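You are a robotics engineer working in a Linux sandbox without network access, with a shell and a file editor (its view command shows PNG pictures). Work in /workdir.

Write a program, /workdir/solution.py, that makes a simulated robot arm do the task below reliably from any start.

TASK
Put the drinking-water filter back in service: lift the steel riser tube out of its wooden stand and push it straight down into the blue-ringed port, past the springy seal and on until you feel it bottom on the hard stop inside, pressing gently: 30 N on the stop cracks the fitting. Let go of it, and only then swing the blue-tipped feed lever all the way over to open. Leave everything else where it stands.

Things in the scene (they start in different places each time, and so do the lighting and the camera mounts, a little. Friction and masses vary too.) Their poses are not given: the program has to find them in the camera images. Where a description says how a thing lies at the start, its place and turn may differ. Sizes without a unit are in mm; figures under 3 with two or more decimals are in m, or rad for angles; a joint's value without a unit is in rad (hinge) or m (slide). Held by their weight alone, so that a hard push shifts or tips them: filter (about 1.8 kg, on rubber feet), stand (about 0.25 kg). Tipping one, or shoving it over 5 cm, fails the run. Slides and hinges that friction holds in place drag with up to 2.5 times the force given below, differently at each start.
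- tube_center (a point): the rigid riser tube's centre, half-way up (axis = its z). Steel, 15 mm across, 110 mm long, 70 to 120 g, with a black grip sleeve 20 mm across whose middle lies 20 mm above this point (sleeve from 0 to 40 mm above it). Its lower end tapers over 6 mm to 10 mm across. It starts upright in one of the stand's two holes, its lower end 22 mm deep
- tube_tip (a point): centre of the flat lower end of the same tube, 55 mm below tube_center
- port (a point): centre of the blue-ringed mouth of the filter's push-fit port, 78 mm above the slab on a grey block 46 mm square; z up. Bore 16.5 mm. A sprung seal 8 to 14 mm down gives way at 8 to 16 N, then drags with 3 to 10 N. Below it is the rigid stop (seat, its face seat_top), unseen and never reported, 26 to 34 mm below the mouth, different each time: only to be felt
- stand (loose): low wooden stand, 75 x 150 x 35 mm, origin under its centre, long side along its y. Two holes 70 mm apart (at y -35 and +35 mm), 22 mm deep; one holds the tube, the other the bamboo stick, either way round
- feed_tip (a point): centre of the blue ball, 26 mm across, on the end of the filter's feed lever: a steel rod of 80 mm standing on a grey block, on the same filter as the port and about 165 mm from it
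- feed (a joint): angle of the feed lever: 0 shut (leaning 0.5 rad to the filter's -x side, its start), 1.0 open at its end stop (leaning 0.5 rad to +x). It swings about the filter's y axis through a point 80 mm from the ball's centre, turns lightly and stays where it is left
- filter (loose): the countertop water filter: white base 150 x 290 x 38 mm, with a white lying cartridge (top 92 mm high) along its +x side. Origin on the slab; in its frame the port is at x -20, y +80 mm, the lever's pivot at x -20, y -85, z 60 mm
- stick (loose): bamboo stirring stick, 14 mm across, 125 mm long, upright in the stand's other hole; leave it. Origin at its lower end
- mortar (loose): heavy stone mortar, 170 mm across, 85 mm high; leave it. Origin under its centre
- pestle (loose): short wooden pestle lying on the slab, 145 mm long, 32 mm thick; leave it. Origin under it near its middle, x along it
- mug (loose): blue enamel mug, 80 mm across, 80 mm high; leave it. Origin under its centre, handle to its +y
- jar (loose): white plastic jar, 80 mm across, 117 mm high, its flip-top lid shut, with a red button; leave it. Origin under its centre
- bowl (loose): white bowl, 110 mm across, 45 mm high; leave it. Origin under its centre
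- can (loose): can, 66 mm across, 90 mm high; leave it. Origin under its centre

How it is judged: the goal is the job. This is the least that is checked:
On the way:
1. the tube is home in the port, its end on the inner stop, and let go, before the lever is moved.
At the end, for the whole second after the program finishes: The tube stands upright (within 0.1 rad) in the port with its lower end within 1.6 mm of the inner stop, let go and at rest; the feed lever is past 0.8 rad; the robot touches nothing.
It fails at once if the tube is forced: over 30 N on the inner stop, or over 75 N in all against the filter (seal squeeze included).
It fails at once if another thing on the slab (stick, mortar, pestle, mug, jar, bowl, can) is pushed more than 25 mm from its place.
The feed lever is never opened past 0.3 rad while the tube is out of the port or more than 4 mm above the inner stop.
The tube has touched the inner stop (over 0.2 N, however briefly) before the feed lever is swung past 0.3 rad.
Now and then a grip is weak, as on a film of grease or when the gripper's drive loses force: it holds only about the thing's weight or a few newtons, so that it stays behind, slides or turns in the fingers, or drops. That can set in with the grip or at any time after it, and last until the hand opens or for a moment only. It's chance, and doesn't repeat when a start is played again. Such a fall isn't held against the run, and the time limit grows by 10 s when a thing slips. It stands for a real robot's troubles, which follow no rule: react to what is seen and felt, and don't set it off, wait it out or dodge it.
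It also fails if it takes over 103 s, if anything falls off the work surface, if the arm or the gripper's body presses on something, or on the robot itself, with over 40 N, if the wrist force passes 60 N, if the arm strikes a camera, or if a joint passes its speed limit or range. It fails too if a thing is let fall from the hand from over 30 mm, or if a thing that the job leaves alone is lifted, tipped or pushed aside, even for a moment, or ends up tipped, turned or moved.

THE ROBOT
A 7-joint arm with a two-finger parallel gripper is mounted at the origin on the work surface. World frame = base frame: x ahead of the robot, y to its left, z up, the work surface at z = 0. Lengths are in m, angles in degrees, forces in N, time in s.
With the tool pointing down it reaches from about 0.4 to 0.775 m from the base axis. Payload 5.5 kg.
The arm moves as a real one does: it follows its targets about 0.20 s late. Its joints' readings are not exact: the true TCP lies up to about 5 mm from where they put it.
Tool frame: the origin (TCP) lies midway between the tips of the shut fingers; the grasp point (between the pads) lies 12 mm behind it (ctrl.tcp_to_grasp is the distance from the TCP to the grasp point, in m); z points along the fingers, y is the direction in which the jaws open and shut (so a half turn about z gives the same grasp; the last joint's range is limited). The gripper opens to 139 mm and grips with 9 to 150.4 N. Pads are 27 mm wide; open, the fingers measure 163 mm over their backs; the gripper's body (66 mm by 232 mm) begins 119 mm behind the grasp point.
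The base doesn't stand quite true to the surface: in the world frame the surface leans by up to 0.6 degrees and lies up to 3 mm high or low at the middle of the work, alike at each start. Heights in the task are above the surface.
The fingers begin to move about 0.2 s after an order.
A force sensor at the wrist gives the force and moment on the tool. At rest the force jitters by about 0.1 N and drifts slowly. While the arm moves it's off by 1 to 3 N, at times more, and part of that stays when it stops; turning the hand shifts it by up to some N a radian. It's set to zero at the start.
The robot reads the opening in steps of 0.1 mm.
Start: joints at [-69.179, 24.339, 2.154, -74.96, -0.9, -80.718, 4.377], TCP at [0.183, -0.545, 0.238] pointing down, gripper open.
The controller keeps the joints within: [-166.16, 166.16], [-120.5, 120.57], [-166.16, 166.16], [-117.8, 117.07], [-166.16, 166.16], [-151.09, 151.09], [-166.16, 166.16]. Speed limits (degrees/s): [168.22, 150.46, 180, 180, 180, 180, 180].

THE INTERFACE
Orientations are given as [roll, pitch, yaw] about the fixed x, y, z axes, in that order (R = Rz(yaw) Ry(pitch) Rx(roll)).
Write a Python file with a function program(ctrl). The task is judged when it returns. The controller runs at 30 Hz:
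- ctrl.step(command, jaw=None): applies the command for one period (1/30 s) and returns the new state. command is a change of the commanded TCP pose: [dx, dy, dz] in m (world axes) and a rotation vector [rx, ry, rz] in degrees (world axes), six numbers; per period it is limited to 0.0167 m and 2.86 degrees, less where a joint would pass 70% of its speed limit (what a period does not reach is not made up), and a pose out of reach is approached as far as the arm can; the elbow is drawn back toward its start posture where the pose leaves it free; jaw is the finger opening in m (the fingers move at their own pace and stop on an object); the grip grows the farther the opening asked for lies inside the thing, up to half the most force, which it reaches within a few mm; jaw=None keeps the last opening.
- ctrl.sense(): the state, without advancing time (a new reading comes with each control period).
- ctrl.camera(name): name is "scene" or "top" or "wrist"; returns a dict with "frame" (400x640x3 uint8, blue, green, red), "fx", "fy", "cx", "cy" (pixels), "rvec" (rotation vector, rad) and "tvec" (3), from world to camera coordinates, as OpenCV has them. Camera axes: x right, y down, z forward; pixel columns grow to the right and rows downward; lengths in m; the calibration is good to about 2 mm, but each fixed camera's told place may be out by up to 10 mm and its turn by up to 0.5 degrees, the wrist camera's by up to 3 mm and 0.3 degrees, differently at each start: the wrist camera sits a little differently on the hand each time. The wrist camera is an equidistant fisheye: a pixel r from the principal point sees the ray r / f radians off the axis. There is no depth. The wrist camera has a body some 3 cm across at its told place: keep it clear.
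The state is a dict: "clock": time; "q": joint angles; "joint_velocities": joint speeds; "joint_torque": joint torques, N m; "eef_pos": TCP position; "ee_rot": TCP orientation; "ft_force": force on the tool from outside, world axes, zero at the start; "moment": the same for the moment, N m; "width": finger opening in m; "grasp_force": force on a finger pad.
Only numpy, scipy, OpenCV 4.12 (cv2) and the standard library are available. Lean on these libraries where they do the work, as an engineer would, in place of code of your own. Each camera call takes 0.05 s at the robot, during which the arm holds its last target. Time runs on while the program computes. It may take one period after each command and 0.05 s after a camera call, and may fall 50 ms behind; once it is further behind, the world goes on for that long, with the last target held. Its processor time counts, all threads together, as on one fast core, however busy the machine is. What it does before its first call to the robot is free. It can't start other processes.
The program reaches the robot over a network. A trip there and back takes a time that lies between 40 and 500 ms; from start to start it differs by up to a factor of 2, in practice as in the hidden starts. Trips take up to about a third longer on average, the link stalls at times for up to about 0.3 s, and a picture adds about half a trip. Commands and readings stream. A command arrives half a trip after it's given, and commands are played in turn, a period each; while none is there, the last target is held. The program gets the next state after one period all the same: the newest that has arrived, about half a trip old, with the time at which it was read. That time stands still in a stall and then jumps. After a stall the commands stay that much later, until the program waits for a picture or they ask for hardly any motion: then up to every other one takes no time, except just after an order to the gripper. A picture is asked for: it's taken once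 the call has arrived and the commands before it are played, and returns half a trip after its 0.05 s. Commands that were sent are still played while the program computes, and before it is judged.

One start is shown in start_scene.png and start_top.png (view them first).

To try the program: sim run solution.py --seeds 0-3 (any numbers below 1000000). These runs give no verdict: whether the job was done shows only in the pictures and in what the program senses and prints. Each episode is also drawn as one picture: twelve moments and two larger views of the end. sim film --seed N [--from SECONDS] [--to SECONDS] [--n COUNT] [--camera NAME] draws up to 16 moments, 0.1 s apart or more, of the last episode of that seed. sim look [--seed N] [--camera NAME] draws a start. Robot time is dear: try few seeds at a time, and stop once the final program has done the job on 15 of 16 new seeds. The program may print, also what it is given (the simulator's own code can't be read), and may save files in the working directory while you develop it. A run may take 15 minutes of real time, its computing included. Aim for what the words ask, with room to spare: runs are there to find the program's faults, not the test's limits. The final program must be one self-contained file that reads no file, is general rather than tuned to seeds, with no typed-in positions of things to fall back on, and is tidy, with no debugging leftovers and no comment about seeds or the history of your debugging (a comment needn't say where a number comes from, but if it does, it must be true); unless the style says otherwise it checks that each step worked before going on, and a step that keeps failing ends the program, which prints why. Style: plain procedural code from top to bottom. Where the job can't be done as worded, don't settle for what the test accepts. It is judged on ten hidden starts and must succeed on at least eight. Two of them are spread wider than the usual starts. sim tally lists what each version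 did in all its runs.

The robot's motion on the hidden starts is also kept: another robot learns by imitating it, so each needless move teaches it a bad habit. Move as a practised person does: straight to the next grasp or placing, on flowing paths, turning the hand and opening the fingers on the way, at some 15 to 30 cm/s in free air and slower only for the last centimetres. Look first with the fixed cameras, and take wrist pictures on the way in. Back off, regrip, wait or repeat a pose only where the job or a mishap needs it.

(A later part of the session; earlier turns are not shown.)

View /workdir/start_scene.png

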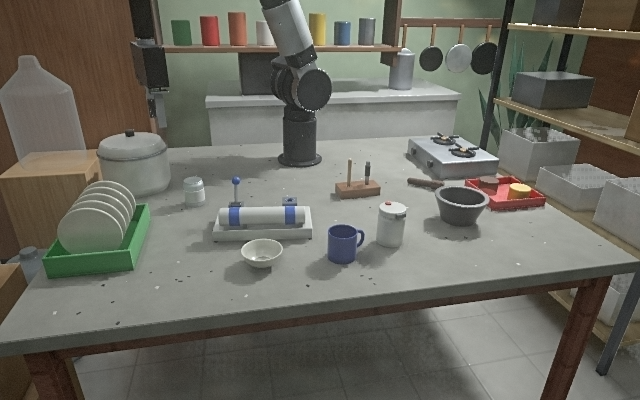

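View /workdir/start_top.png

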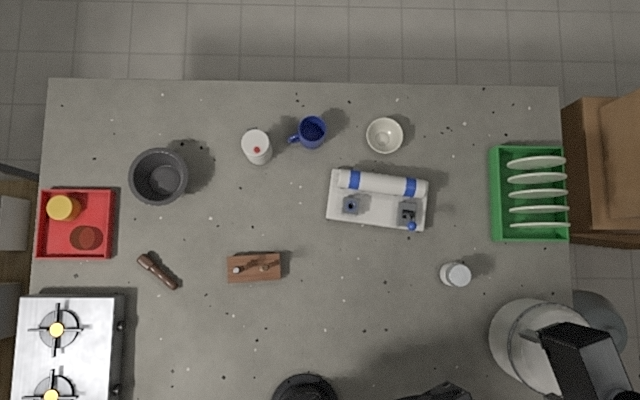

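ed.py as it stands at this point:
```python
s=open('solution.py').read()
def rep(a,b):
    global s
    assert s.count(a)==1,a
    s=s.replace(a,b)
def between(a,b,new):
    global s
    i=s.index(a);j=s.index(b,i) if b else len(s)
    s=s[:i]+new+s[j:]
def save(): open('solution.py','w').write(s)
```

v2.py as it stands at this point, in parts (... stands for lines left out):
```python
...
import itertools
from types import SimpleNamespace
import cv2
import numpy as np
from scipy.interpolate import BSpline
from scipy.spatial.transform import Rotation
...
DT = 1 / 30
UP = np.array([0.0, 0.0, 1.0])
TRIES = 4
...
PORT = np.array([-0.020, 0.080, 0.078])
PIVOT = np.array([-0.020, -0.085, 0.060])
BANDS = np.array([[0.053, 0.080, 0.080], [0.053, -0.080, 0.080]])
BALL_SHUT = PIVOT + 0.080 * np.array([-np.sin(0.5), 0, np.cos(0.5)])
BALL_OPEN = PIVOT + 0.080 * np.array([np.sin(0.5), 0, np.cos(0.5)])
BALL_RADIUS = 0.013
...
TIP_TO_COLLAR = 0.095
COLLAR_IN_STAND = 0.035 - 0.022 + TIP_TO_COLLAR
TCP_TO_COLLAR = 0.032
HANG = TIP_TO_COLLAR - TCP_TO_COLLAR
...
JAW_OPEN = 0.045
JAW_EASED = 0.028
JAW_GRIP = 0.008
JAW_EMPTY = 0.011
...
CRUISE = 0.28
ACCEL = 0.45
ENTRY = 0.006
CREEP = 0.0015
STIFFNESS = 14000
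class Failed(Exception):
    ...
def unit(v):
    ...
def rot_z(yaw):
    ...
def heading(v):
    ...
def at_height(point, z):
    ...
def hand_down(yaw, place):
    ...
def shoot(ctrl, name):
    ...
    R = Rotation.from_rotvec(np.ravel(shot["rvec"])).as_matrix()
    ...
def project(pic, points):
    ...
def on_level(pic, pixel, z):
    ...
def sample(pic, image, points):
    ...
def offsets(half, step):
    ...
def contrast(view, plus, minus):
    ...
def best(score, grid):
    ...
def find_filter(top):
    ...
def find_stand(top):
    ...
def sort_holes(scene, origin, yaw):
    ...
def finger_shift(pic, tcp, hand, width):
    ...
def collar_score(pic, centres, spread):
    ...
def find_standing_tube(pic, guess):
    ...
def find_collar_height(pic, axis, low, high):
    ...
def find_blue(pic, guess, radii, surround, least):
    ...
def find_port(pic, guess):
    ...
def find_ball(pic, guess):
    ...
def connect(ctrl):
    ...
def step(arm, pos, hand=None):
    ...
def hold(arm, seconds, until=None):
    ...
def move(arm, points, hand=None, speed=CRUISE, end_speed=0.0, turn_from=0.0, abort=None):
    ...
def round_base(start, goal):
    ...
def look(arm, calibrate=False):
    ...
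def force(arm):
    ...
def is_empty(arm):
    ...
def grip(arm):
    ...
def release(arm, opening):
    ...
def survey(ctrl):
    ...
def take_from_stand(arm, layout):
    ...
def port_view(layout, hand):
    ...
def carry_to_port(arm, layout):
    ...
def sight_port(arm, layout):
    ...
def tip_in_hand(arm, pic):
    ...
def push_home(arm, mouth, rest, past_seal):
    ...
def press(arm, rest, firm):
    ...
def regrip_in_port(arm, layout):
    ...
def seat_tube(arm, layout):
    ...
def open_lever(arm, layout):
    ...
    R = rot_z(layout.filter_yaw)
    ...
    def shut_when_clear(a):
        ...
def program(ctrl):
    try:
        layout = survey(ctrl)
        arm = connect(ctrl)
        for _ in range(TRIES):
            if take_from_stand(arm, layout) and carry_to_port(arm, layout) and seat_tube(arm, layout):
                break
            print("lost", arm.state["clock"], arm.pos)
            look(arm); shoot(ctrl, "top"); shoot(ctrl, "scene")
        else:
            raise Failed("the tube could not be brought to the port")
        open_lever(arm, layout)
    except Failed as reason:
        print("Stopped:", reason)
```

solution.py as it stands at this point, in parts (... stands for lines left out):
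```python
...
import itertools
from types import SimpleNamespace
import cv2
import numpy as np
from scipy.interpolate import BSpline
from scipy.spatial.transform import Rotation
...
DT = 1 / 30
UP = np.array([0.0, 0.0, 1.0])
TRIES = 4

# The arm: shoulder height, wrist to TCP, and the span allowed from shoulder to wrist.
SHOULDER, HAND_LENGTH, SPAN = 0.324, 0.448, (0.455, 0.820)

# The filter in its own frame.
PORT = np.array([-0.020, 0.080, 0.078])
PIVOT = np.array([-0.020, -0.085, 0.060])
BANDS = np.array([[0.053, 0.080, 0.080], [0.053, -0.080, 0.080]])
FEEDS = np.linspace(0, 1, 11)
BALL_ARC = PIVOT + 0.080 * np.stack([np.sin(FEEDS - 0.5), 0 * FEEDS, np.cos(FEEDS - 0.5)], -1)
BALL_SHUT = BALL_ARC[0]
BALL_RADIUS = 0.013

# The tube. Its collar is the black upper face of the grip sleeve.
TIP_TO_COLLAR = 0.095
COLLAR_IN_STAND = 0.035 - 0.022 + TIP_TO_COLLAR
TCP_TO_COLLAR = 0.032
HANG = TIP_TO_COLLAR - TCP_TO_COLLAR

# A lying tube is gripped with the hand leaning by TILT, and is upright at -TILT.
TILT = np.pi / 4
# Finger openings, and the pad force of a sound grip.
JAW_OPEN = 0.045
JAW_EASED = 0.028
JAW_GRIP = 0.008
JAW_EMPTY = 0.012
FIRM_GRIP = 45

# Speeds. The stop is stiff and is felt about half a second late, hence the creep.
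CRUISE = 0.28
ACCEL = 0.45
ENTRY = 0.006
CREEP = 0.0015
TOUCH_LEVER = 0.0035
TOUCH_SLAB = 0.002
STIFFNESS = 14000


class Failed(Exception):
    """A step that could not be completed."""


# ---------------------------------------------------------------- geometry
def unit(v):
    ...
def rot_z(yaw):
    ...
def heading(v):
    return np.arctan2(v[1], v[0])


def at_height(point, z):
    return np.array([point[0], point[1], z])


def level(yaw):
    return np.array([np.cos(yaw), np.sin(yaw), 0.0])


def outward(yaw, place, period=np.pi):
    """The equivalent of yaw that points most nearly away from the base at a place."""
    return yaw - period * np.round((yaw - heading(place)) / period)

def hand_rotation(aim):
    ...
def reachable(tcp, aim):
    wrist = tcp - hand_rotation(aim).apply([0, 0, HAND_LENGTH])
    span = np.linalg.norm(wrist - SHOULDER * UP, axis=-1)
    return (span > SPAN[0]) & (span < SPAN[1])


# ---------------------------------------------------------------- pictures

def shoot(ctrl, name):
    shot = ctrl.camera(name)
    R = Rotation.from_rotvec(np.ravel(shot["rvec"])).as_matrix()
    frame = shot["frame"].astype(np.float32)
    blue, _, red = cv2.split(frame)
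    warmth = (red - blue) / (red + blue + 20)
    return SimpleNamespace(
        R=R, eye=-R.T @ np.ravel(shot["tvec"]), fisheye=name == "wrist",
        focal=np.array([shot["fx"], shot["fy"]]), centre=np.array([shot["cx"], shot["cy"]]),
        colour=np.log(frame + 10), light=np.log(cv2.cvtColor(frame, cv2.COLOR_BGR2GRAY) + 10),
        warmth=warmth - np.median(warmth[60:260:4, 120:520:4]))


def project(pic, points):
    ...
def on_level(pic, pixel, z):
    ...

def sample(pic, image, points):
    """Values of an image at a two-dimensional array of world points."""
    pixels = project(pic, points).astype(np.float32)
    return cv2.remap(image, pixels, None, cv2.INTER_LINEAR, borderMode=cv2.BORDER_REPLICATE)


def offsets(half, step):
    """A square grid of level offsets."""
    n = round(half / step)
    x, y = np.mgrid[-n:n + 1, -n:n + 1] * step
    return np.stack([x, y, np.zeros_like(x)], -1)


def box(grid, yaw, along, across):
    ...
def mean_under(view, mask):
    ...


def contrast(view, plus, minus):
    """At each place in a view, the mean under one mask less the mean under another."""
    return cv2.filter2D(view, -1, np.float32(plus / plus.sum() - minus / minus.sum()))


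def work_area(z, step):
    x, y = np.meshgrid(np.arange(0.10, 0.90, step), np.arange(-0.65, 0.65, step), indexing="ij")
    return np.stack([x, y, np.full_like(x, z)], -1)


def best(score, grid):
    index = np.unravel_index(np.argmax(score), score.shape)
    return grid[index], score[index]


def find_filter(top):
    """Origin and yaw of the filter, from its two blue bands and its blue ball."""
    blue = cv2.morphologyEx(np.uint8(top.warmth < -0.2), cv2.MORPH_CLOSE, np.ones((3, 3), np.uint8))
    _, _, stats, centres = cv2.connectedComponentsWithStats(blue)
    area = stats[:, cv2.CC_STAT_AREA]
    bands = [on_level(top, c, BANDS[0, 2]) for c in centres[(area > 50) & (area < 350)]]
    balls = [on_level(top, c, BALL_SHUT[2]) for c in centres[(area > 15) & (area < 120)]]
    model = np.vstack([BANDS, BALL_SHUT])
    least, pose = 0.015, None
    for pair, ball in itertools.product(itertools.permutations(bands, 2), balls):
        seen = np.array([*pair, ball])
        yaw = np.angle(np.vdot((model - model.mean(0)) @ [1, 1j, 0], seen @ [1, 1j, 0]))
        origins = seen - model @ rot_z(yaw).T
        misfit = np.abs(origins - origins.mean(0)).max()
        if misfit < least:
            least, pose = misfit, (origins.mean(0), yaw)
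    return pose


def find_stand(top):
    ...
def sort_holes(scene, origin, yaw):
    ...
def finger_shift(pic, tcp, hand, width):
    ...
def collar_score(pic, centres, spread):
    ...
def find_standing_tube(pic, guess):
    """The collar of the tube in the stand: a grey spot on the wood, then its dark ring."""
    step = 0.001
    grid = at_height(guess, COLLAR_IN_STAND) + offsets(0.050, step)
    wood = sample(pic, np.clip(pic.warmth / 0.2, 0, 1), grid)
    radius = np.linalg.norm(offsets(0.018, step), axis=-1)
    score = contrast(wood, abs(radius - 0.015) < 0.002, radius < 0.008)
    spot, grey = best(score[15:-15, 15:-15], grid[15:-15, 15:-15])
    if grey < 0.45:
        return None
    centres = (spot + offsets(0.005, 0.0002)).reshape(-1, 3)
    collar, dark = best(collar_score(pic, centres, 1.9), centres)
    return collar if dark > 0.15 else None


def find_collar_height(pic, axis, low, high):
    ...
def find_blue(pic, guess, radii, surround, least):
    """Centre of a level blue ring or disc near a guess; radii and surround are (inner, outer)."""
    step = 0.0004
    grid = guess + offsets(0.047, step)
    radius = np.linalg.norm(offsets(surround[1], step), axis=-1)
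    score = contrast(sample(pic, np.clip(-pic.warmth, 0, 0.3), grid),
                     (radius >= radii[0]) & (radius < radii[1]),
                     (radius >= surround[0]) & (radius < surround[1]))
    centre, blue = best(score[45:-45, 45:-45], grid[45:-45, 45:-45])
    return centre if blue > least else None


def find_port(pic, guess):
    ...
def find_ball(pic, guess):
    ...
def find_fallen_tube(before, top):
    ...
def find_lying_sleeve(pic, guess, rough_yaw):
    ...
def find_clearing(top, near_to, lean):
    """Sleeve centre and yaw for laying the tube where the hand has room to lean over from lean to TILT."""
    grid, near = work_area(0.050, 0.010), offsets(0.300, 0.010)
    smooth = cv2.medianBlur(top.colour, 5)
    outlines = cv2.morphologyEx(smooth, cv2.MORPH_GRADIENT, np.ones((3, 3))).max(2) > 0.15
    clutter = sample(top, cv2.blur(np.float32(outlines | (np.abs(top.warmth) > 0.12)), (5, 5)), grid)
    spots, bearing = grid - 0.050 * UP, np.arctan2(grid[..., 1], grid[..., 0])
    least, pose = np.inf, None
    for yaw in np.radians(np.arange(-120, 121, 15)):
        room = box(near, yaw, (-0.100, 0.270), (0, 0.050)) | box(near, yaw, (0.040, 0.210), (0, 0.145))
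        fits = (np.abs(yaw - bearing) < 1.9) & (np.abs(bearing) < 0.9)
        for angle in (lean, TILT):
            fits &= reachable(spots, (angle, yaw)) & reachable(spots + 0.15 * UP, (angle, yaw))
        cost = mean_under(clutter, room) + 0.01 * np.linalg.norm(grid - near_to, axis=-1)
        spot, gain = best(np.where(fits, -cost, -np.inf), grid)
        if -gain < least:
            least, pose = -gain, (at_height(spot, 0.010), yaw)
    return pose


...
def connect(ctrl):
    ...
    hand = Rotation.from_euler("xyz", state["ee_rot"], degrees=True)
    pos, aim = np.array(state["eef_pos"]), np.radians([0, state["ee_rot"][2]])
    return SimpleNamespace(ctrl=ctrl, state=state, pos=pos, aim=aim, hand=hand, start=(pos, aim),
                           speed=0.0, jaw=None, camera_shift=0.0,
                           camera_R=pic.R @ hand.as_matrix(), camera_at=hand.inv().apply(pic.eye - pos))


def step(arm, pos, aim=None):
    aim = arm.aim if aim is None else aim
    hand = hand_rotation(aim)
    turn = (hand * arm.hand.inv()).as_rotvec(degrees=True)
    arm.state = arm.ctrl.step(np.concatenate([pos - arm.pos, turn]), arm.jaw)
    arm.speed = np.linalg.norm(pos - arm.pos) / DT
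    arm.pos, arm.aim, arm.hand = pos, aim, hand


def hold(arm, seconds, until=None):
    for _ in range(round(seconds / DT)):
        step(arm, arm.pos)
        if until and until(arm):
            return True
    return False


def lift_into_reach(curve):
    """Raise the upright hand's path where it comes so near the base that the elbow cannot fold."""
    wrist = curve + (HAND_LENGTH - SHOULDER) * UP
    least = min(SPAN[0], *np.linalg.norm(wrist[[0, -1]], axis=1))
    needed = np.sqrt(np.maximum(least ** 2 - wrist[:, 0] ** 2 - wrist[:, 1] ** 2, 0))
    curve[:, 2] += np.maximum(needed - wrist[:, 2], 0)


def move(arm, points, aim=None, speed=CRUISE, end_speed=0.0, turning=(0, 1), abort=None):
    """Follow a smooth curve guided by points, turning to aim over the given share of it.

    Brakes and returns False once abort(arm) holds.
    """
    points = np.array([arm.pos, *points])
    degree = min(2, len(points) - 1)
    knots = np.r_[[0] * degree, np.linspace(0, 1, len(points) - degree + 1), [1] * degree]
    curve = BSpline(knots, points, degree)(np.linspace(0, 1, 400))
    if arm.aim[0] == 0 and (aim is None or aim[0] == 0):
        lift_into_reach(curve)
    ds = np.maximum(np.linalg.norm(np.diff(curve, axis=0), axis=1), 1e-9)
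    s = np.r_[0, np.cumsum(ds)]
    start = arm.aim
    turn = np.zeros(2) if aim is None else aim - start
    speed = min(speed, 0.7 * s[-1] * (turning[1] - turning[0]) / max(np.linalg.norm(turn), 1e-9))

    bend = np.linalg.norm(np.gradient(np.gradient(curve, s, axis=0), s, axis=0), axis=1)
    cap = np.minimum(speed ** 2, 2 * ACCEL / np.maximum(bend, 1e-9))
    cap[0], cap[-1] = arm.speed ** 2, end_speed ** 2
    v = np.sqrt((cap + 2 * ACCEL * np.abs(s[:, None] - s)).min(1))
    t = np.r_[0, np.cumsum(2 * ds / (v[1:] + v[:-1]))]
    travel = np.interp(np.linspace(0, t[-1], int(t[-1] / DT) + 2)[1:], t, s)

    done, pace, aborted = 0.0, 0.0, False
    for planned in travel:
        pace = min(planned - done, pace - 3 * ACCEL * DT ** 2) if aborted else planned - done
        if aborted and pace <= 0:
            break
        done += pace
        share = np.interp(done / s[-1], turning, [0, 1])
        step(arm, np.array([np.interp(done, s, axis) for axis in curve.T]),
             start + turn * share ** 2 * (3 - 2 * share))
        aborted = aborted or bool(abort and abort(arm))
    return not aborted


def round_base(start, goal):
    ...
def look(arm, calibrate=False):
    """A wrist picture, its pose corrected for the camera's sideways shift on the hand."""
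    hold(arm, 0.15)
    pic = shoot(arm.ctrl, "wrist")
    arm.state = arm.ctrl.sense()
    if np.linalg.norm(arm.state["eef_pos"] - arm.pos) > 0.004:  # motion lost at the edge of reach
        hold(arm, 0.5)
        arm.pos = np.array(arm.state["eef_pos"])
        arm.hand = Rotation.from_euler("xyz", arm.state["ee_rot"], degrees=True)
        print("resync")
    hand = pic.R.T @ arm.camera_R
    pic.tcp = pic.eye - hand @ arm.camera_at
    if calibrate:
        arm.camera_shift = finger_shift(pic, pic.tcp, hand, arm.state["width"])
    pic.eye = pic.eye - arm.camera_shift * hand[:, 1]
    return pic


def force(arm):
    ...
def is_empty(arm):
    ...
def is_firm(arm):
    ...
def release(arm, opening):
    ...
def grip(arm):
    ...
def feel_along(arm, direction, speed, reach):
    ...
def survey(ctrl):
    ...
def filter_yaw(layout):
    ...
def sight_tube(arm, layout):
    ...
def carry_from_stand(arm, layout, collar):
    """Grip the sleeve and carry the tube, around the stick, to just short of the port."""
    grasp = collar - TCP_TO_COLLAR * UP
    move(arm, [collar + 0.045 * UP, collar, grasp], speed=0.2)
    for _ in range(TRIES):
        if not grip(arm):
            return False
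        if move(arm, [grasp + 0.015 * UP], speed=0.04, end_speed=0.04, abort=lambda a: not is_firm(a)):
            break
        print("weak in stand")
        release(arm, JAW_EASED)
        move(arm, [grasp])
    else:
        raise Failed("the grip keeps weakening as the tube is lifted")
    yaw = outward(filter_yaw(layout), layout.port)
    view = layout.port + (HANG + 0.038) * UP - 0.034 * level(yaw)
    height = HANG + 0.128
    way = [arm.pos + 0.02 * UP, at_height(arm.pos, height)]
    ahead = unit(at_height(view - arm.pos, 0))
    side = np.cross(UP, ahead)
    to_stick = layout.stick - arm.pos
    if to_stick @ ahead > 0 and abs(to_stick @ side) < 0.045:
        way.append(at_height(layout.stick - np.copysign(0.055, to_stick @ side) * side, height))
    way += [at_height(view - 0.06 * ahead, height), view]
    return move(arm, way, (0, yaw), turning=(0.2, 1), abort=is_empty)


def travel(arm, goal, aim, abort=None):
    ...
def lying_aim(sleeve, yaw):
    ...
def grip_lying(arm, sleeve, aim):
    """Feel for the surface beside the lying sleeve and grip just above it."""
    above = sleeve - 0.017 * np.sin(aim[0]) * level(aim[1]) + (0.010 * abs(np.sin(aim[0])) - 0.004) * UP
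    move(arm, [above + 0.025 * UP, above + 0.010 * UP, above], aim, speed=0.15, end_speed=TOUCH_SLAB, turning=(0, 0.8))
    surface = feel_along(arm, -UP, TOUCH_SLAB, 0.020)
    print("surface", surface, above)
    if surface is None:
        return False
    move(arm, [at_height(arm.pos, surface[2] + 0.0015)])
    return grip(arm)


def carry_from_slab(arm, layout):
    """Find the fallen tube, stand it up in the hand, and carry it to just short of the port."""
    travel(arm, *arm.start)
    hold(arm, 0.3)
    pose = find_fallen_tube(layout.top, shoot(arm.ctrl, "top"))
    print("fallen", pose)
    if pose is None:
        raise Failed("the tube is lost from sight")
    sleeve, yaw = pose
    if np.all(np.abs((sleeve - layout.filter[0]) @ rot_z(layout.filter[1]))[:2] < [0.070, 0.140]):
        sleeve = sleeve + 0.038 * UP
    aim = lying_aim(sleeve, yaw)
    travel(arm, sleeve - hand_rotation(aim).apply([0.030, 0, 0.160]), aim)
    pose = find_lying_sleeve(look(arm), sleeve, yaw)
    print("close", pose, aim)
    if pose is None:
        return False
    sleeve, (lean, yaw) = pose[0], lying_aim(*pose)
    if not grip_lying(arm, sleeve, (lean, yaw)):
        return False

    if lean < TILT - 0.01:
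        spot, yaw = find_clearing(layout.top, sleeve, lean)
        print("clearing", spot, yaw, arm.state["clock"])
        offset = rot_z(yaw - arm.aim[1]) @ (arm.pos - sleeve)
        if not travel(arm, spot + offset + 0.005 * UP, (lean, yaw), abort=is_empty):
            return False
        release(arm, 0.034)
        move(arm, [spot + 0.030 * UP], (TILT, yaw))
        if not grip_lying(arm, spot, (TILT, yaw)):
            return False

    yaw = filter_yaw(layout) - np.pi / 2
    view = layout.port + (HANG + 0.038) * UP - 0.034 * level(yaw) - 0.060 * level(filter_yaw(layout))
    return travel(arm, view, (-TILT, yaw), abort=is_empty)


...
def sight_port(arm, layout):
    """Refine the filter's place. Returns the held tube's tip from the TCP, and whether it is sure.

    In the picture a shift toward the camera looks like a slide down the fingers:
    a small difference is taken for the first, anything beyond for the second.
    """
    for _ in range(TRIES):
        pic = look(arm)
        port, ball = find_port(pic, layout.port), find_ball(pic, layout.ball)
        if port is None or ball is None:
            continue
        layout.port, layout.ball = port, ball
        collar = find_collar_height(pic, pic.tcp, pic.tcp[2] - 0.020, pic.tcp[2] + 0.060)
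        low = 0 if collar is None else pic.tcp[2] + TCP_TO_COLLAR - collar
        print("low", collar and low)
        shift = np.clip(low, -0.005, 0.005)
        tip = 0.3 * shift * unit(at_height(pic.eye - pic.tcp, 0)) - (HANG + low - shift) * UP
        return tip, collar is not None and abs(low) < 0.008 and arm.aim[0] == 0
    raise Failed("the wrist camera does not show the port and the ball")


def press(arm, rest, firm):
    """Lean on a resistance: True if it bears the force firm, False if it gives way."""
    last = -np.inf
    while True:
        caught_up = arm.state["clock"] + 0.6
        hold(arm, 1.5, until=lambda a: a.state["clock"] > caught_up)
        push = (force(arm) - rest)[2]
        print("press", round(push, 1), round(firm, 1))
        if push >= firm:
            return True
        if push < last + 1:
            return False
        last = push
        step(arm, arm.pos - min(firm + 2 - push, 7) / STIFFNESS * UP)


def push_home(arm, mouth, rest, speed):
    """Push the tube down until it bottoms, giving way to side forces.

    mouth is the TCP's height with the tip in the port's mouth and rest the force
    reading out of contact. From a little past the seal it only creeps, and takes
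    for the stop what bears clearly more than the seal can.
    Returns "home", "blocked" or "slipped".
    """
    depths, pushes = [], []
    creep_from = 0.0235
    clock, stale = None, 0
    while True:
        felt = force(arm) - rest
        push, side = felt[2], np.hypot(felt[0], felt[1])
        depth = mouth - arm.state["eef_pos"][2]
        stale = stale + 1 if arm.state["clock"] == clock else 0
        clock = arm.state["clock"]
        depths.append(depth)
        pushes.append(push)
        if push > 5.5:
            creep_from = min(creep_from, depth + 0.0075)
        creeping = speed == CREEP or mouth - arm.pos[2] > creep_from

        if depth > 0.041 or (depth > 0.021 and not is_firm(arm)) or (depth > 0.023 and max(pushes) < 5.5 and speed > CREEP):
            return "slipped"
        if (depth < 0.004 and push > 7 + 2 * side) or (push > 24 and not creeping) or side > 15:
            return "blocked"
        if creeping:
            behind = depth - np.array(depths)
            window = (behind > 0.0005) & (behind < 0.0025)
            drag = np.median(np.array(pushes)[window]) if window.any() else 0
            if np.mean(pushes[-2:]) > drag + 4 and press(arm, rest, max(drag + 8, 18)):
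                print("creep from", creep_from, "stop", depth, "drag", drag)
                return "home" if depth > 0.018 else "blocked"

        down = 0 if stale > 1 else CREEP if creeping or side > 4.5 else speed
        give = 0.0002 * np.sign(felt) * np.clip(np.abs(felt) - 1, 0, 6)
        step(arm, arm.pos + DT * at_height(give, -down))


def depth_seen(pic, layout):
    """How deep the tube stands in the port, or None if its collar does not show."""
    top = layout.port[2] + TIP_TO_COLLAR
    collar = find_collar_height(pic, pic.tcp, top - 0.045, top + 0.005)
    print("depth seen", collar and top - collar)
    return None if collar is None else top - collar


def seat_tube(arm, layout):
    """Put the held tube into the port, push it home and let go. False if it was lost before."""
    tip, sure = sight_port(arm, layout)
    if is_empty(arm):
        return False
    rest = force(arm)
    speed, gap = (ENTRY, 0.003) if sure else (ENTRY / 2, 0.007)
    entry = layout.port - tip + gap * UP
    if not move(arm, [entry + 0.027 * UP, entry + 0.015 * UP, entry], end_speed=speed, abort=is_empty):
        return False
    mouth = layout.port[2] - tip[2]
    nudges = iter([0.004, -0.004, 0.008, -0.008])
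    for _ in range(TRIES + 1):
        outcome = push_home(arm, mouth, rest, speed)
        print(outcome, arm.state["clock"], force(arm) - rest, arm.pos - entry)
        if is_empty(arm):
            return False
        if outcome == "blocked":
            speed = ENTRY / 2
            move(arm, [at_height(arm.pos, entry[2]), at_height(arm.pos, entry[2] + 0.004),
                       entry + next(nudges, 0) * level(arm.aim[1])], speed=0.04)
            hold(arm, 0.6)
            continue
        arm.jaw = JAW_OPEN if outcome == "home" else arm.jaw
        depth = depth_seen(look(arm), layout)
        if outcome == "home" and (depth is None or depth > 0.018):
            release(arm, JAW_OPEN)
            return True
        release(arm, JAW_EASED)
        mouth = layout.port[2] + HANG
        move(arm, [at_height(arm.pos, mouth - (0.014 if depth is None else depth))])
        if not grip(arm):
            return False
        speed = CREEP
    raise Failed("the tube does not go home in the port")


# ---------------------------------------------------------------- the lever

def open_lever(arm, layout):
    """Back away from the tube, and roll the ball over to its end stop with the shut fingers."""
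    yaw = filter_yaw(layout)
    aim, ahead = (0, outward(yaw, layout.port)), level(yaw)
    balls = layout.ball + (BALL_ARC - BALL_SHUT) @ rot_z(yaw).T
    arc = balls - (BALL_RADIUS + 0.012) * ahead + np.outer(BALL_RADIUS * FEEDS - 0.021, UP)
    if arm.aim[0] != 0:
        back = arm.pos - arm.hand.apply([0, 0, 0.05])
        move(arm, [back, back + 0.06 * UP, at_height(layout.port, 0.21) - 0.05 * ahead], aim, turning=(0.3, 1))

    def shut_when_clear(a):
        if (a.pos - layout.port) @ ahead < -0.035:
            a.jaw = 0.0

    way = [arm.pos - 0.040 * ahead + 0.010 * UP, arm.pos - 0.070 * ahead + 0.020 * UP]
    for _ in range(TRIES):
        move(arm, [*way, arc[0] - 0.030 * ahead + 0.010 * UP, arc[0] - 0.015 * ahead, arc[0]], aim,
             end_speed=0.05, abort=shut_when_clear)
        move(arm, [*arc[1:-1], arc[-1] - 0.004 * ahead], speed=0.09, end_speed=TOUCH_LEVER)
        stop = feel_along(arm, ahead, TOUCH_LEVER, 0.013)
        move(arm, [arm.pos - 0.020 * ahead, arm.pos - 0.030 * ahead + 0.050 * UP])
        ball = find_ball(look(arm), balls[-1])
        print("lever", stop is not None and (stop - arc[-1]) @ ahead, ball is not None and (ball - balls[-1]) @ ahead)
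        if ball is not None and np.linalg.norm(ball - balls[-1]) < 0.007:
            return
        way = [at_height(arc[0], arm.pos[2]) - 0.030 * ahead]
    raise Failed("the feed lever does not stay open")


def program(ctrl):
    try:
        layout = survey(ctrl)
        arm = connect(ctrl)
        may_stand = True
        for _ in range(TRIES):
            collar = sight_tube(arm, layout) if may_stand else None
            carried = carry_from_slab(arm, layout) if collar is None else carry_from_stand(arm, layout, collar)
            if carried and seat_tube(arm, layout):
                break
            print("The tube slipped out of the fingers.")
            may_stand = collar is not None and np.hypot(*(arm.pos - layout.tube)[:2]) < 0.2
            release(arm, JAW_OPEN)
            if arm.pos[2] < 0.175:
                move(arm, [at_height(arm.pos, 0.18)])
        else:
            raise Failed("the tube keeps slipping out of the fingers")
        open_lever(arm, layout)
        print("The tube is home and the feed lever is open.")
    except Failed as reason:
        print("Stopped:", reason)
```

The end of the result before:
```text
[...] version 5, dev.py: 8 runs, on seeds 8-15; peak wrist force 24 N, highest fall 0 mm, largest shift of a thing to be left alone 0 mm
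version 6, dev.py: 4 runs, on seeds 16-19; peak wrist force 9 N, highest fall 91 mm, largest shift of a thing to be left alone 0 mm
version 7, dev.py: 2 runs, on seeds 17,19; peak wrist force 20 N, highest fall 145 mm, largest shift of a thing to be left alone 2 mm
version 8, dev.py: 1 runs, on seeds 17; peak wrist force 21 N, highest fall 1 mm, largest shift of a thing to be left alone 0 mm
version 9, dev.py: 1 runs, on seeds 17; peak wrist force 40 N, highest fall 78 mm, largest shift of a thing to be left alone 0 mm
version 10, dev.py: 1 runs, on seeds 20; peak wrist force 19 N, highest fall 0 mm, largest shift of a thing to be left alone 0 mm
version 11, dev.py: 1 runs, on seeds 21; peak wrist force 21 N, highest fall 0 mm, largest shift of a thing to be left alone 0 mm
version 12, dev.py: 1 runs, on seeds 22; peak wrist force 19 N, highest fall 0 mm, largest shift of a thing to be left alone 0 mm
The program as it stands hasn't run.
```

```bash
cd /workdir; python3 - <<'E'
import re, ed
from ed import *
# names
between("def offsets","def box",'''def offsets(half, cell):
    """A square grid of level offsets."""
    n = round(half / cell)
    x, y = np.mgrid[-n:n + 1, -n:n + 1] * cell
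    return np.stack([x, y, np.zeros_like(x)], -1)


''')
between("def work_area","def find_filter",'''def work_area(z, cell):
    """A grid over the slab ahead of the robot, at height z."""
    x, y = np.meshgrid(np.arange(0.10, 0.90, cell), np.arange(-0.65, 0.65, cell), indexing="ij")
    return np.stack([x, y, np.full_like(x, z)], -1)


def best(score, grid):
    """The grid point with the highest score, and that score."""
    index = np.unravel_index(np.argmax(score), score.shape)
    return grid[index], score[index]


''')
rep("    step = 0.001\n","");rep("offsets(0.050, step)","offsets(0.050, 0.001)");rep("offsets(0.018, step)","offsets(0.018, 0.001)")
rep("    step = 0.0004\n","");rep("offsets(0.047, step)","offsets(0.047, 0.0004)");rep("offsets(surround[1], step)","offsets(surround[1], 0.0004)")
rep("    travel = np.interp(","    schedule = np.interp(");rep("for planned in travel:","for planned in schedule:")
rep("def shoot(ctrl, name):\n",'def shoot(ctrl, name):\n    """A picture with its camera model, as log colour, log brightness and red-over-blue warmth."""\n')
rep("def level(yaw):\n",'def level(yaw):\n    """The level unit vector along yaw."""\n')
rep("def step(arm, pos, aim=None):\n",'def step(arm, pos, aim=None):\n    """Command a pose for one period."""\n')
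rep("def hold(arm, seconds, until=None):\n",'def hold(arm, seconds, until=None):\n    """Keep the pose; True as soon as until(arm) holds."""\n')
rep("Brakes and returns False once abort(arm) holds.","watch(arm) is called every period; if it returns True the arm brakes and the result is False.")
ed.s=ed.s.replace("abort=","watch=").replace("watch=abort","watch=watch").replace("bool(abort and abort(arm))","bool(watch and watch(arm))")
rep("SPAN[0], *np","SPAN[0], *np")
rep("STIFFNESS = 14000\n","STIFFNESS = 14000  # N/m, of the arm pushing down\n")
rep("# The filter in its own frame.","# The filter in its own frame, with the ball's way from shut to open.")
rep("# The tube. Its collar is the black upper face of the grip sleeve.","# The tube. Its collar is the black upper face of the grip sleeve; its tip hangs HANG below the TCP.")
rep('''    """Sleeve centre and yaw for laying the tube where the hand has room to lean over from lean to TILT."""''','''    """Sleeve centre and yaw for laying the tube where the hand can go over from lean to TILT."""''')
# debugging prints
for line in ['        print("resync")\n','    print("surface", surface, above)\n','    print("fallen", pose)\n','    print("close", pose, aim)\n',
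 '        print("clearing", spot, yaw, arm.state["clock"])\n','        print("low", collar and low)\n','        print("press", round(push, 1), round(firm, 1))\n',
 '    print("depth seen", collar and top - collar)\n']:
    rep(line,"")
rep('print("weak in stand")','print("The grip went weak with the tube still in the stand.")')
rep("""    move(arm, [above + 0.025 * UP, above + 0.010 * UP, above], aim, speed=0.15, end_speed=TOUCH_SLAB, turning=(0, 0.8))
""","""    move(arm, [above + 0.025 * UP, above + 0.010 * UP, above], aim,
         speed=0.15, end_speed=TOUCH_SLAB, turning=(0, 0.8))
""")
rep("""    if np.all(np.abs((sleeve - layout.filter[0]) @ rot_z(layout.filter[1]))[:2] < [0.070, 0.140]):
        sleeve = sleeve + 0.038 * UP
""","""    in_filter = (sleeve - layout.filter[0]) @ rot_z(layout.filter[1])
    if abs(in_filter[0]) < 0.070 and abs(in_filter[1]) < 0.140:  # it lies on the filter's base
        sleeve = sleeve + 0.038 * UP
""")
rep("    if lean < TILT - 0.01:\n","    if lean < TILT - 0.01:  # lay it down in the open, and grip it again with the hand leaning\n")
rep("""        if depth > 0.041 or (depth > 0.021 and not is_firm(arm)) or (depth > 0.023 and max(pushes) < 5.5 and speed > CREEP):
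            return "slipped"
        if (depth < 0.004 and push > 7 + 2 * side) or (push > 24 and not creeping) or side > 15:
""","""        seal_missed = speed > CREEP and depth > 0.023 and max(pushes) < SEAL_FELT
        if seal_missed or depth > 0.041 or (depth > 0.021 and not is_firm(arm)):
            return "slipped"
        on_rim = depth < 0.004 and push > 7 + 2 * side
        if on_rim or (push > 24 and not creeping) or side > 15:
""")
rep("        if push > 5.5:\n","        if push > SEAL_FELT:\n")
rep("max(drag + 8, 18)","max(drag + 8, PAST_SEAL_FORCE)")
rep("""                print("creep from", creep_from, "stop", depth, "drag", drag)
                return "home" if depth > 0.018 else "blocked"
""","""                print(f"Bottomed {1000 * depth:.0f} mm down, "
                      f"{(force(arm) - rest)[2] - drag:.0f} N above the seal's drag of {drag:.0f} N.")
                return "home" if depth > PAST_SEAL_DEPTH else "blocked"
""")
rep("# Speeds. The stop","""# The port: the push that tells of the seal, and a push and a depth that lie beyond it.
SEAL_FELT = 5.5
PAST_SEAL_FORCE = 18
PAST_SEAL_DEPTH = 0.018

# Speeds. The stop""")
rep("        down = 0 if stale > 1","        # Stand still while the link stalls.\n        down = 0 if stale > 1")
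between("    mouth = layout.port[2] - tip[2]\n","# ---------------------------------------------------------------- the lever",'''    mouth = layout.port[2] - tip[2]
    for nudge in (0.004, -0.004, 0.008, -0.008, 0):
        outcome = push_home(arm, mouth, rest, speed)
        if is_empty(arm):
            return False
        if outcome == "blocked":
            print("The tube is blocked at the port; trying beside that place.")
            move(arm, [at_height(arm.pos, entry[2]), at_height(arm.pos, entry[2] + 0.004),
                       entry + nudge * level(arm.aim[1])], speed=0.04)
            hold(arm, 0.6)
            speed = ENTRY / 2
            continue
        if outcome == "home":
            arm.jaw = JAW_OPEN
        depth = depth_seen(look(arm), layout)
        if outcome == "home" and (depth is None or depth > PAST_SEAL_DEPTH):
            release(arm, JAW_OPEN)
            return True
        print("The tube slid in the fingers; gripping it afresh in the port.")
        mouth, speed = layout.port[2] + HANG, CREEP
        release(arm, JAW_EASED)
        move(arm, [at_height(arm.pos, mouth - (0.014 if depth is None else depth))])
        if not grip(arm):
            raise Failed("the tube in the port could not be gripped again")
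    raise Failed("the tube does not go home in the port")


''')
rep("        stop = feel_along(arm, ahead","        feel_along(arm, ahead")
between('        print("lever"',"        if ball is not None and np","")
rep("np.hypot(*(arm.pos - layout.tube)[:2]) < 0.2",'np.hypot(*(arm.state["eef_pos"] - layout.tube)[:2]) < 0.10')
rep('print("The tube slipped out of the fingers.")','print("The fingers do not hold the tube; fetching it again.")')
rep('"the tube keeps slipping out of the fingers"','"the tube could not be brought to the port"')
rep("""    if arm.aim[0] != 0:
        back""","""    if arm.aim[0] != 0:  # a leaning hand first draws off the tube and rights itself
        back""")
save()
E
grep -n "print\|abort" solution.py; awk 'length>115' solution.py; python3 - <<'E'
import numpy as np, solution as S
from types import SimpleNamespace as N
from scipy.signal import lfilter
class C:
    def __init__(s,p): s.p=p.copy();s.P=[]
    def step(s,c,j): s.p=s.p+c[:3];s.P.append(s.p);return dict(width=.019,grasp_force=75,eef_pos=s.p)
rng=np.random.default_rng(0);res=[]
for i in range(300):
    tube=np.array([rng.uniform(.36,.66),rng.uniform(.04,.38),0]);sy=rng.uniform(-1,1);port=np.array([rng.uniform(.4,.68),rng.uniform(-.25,.03),.078]);fy=rng.uniform(-.5,.5)
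    stick=tube+rng.choice([-1,1])*.07*S.rot_z(sy)[:,1]
    if np.hypot(*tube[:2])<.41 or np.hypot(*port[:2])<.41 or min(np.linalg.norm((x-port)[:2]) for x in (tube,stick))<.12: continue
    p=S.at_height(tube,.175)-.04*S.level(sy);aim=np.array([0,sy]);c=C(p)
    arm=N(ctrl=c,pos=p,aim=aim,hand=S.hand_rotation(aim),speed=0,jaw=None,state=None)
    L=N(port=port,ball=port+S.rot_z(fy)@(S.BALL_SHUT-S.PORT),tube=tube,stick=stick)
    S.carry_from_stand(arm,L,S.at_height(tube,.108));P=np.array(c.P);P=np.vstack([P,[P[-1]]*20])
    a=1/7;F=lfilter([a],[1,a-1],P-P[0],axis=0)+P[0];out=[]
    for Q in (P,F):
        k=np.where(Q[:,2]<.0775)[0][-1];Q=Q[k:];low=Q[:,2]-.063<.145
        out+=[np.linalg.norm((Q-stick)[low,:2],axis=1).min(),np.linalg.norm((Q-tube)[Q[:,2]-.063<.037,:2],axis=1).max()]
    res.append(out)
res=np.array(res);print(len(res),'stick axis distance min',res[:,[0,2]].min(0),'drift while in hole max',res[:,[1,3]].max(0))
E
```

```text
408:    done, pace, aborted = 0.0, 0.0, False
410:        pace = min(planned - done, pace - 3 * ACCEL * DT ** 2) if aborted else planned - done
411:        if aborted and pace <= 0:
417:        aborted = aborted or bool(watch and watch(arm))
418:    return not aborted
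533:        print("The grip went weak with the tube still in the stand.")
688:                print(f"Bottomed {1000 * depth:.0f} mm down, "
721:            print("The tube is blocked at the port; trying beside that place.")
733:        print("The tube slid in the fingers; gripping it afresh in the port.")
782:            print("The fingers do not hold the tube; fetching it again.")
790:        print("The tube is home and the feed lever is open.")
792:        print("Stopped:", reason)
Traceback (most recent call last):
  File "<stdin>", line 18, in <module>
IndexError: index -1 is out of bounds for axis 0 with size 0
```

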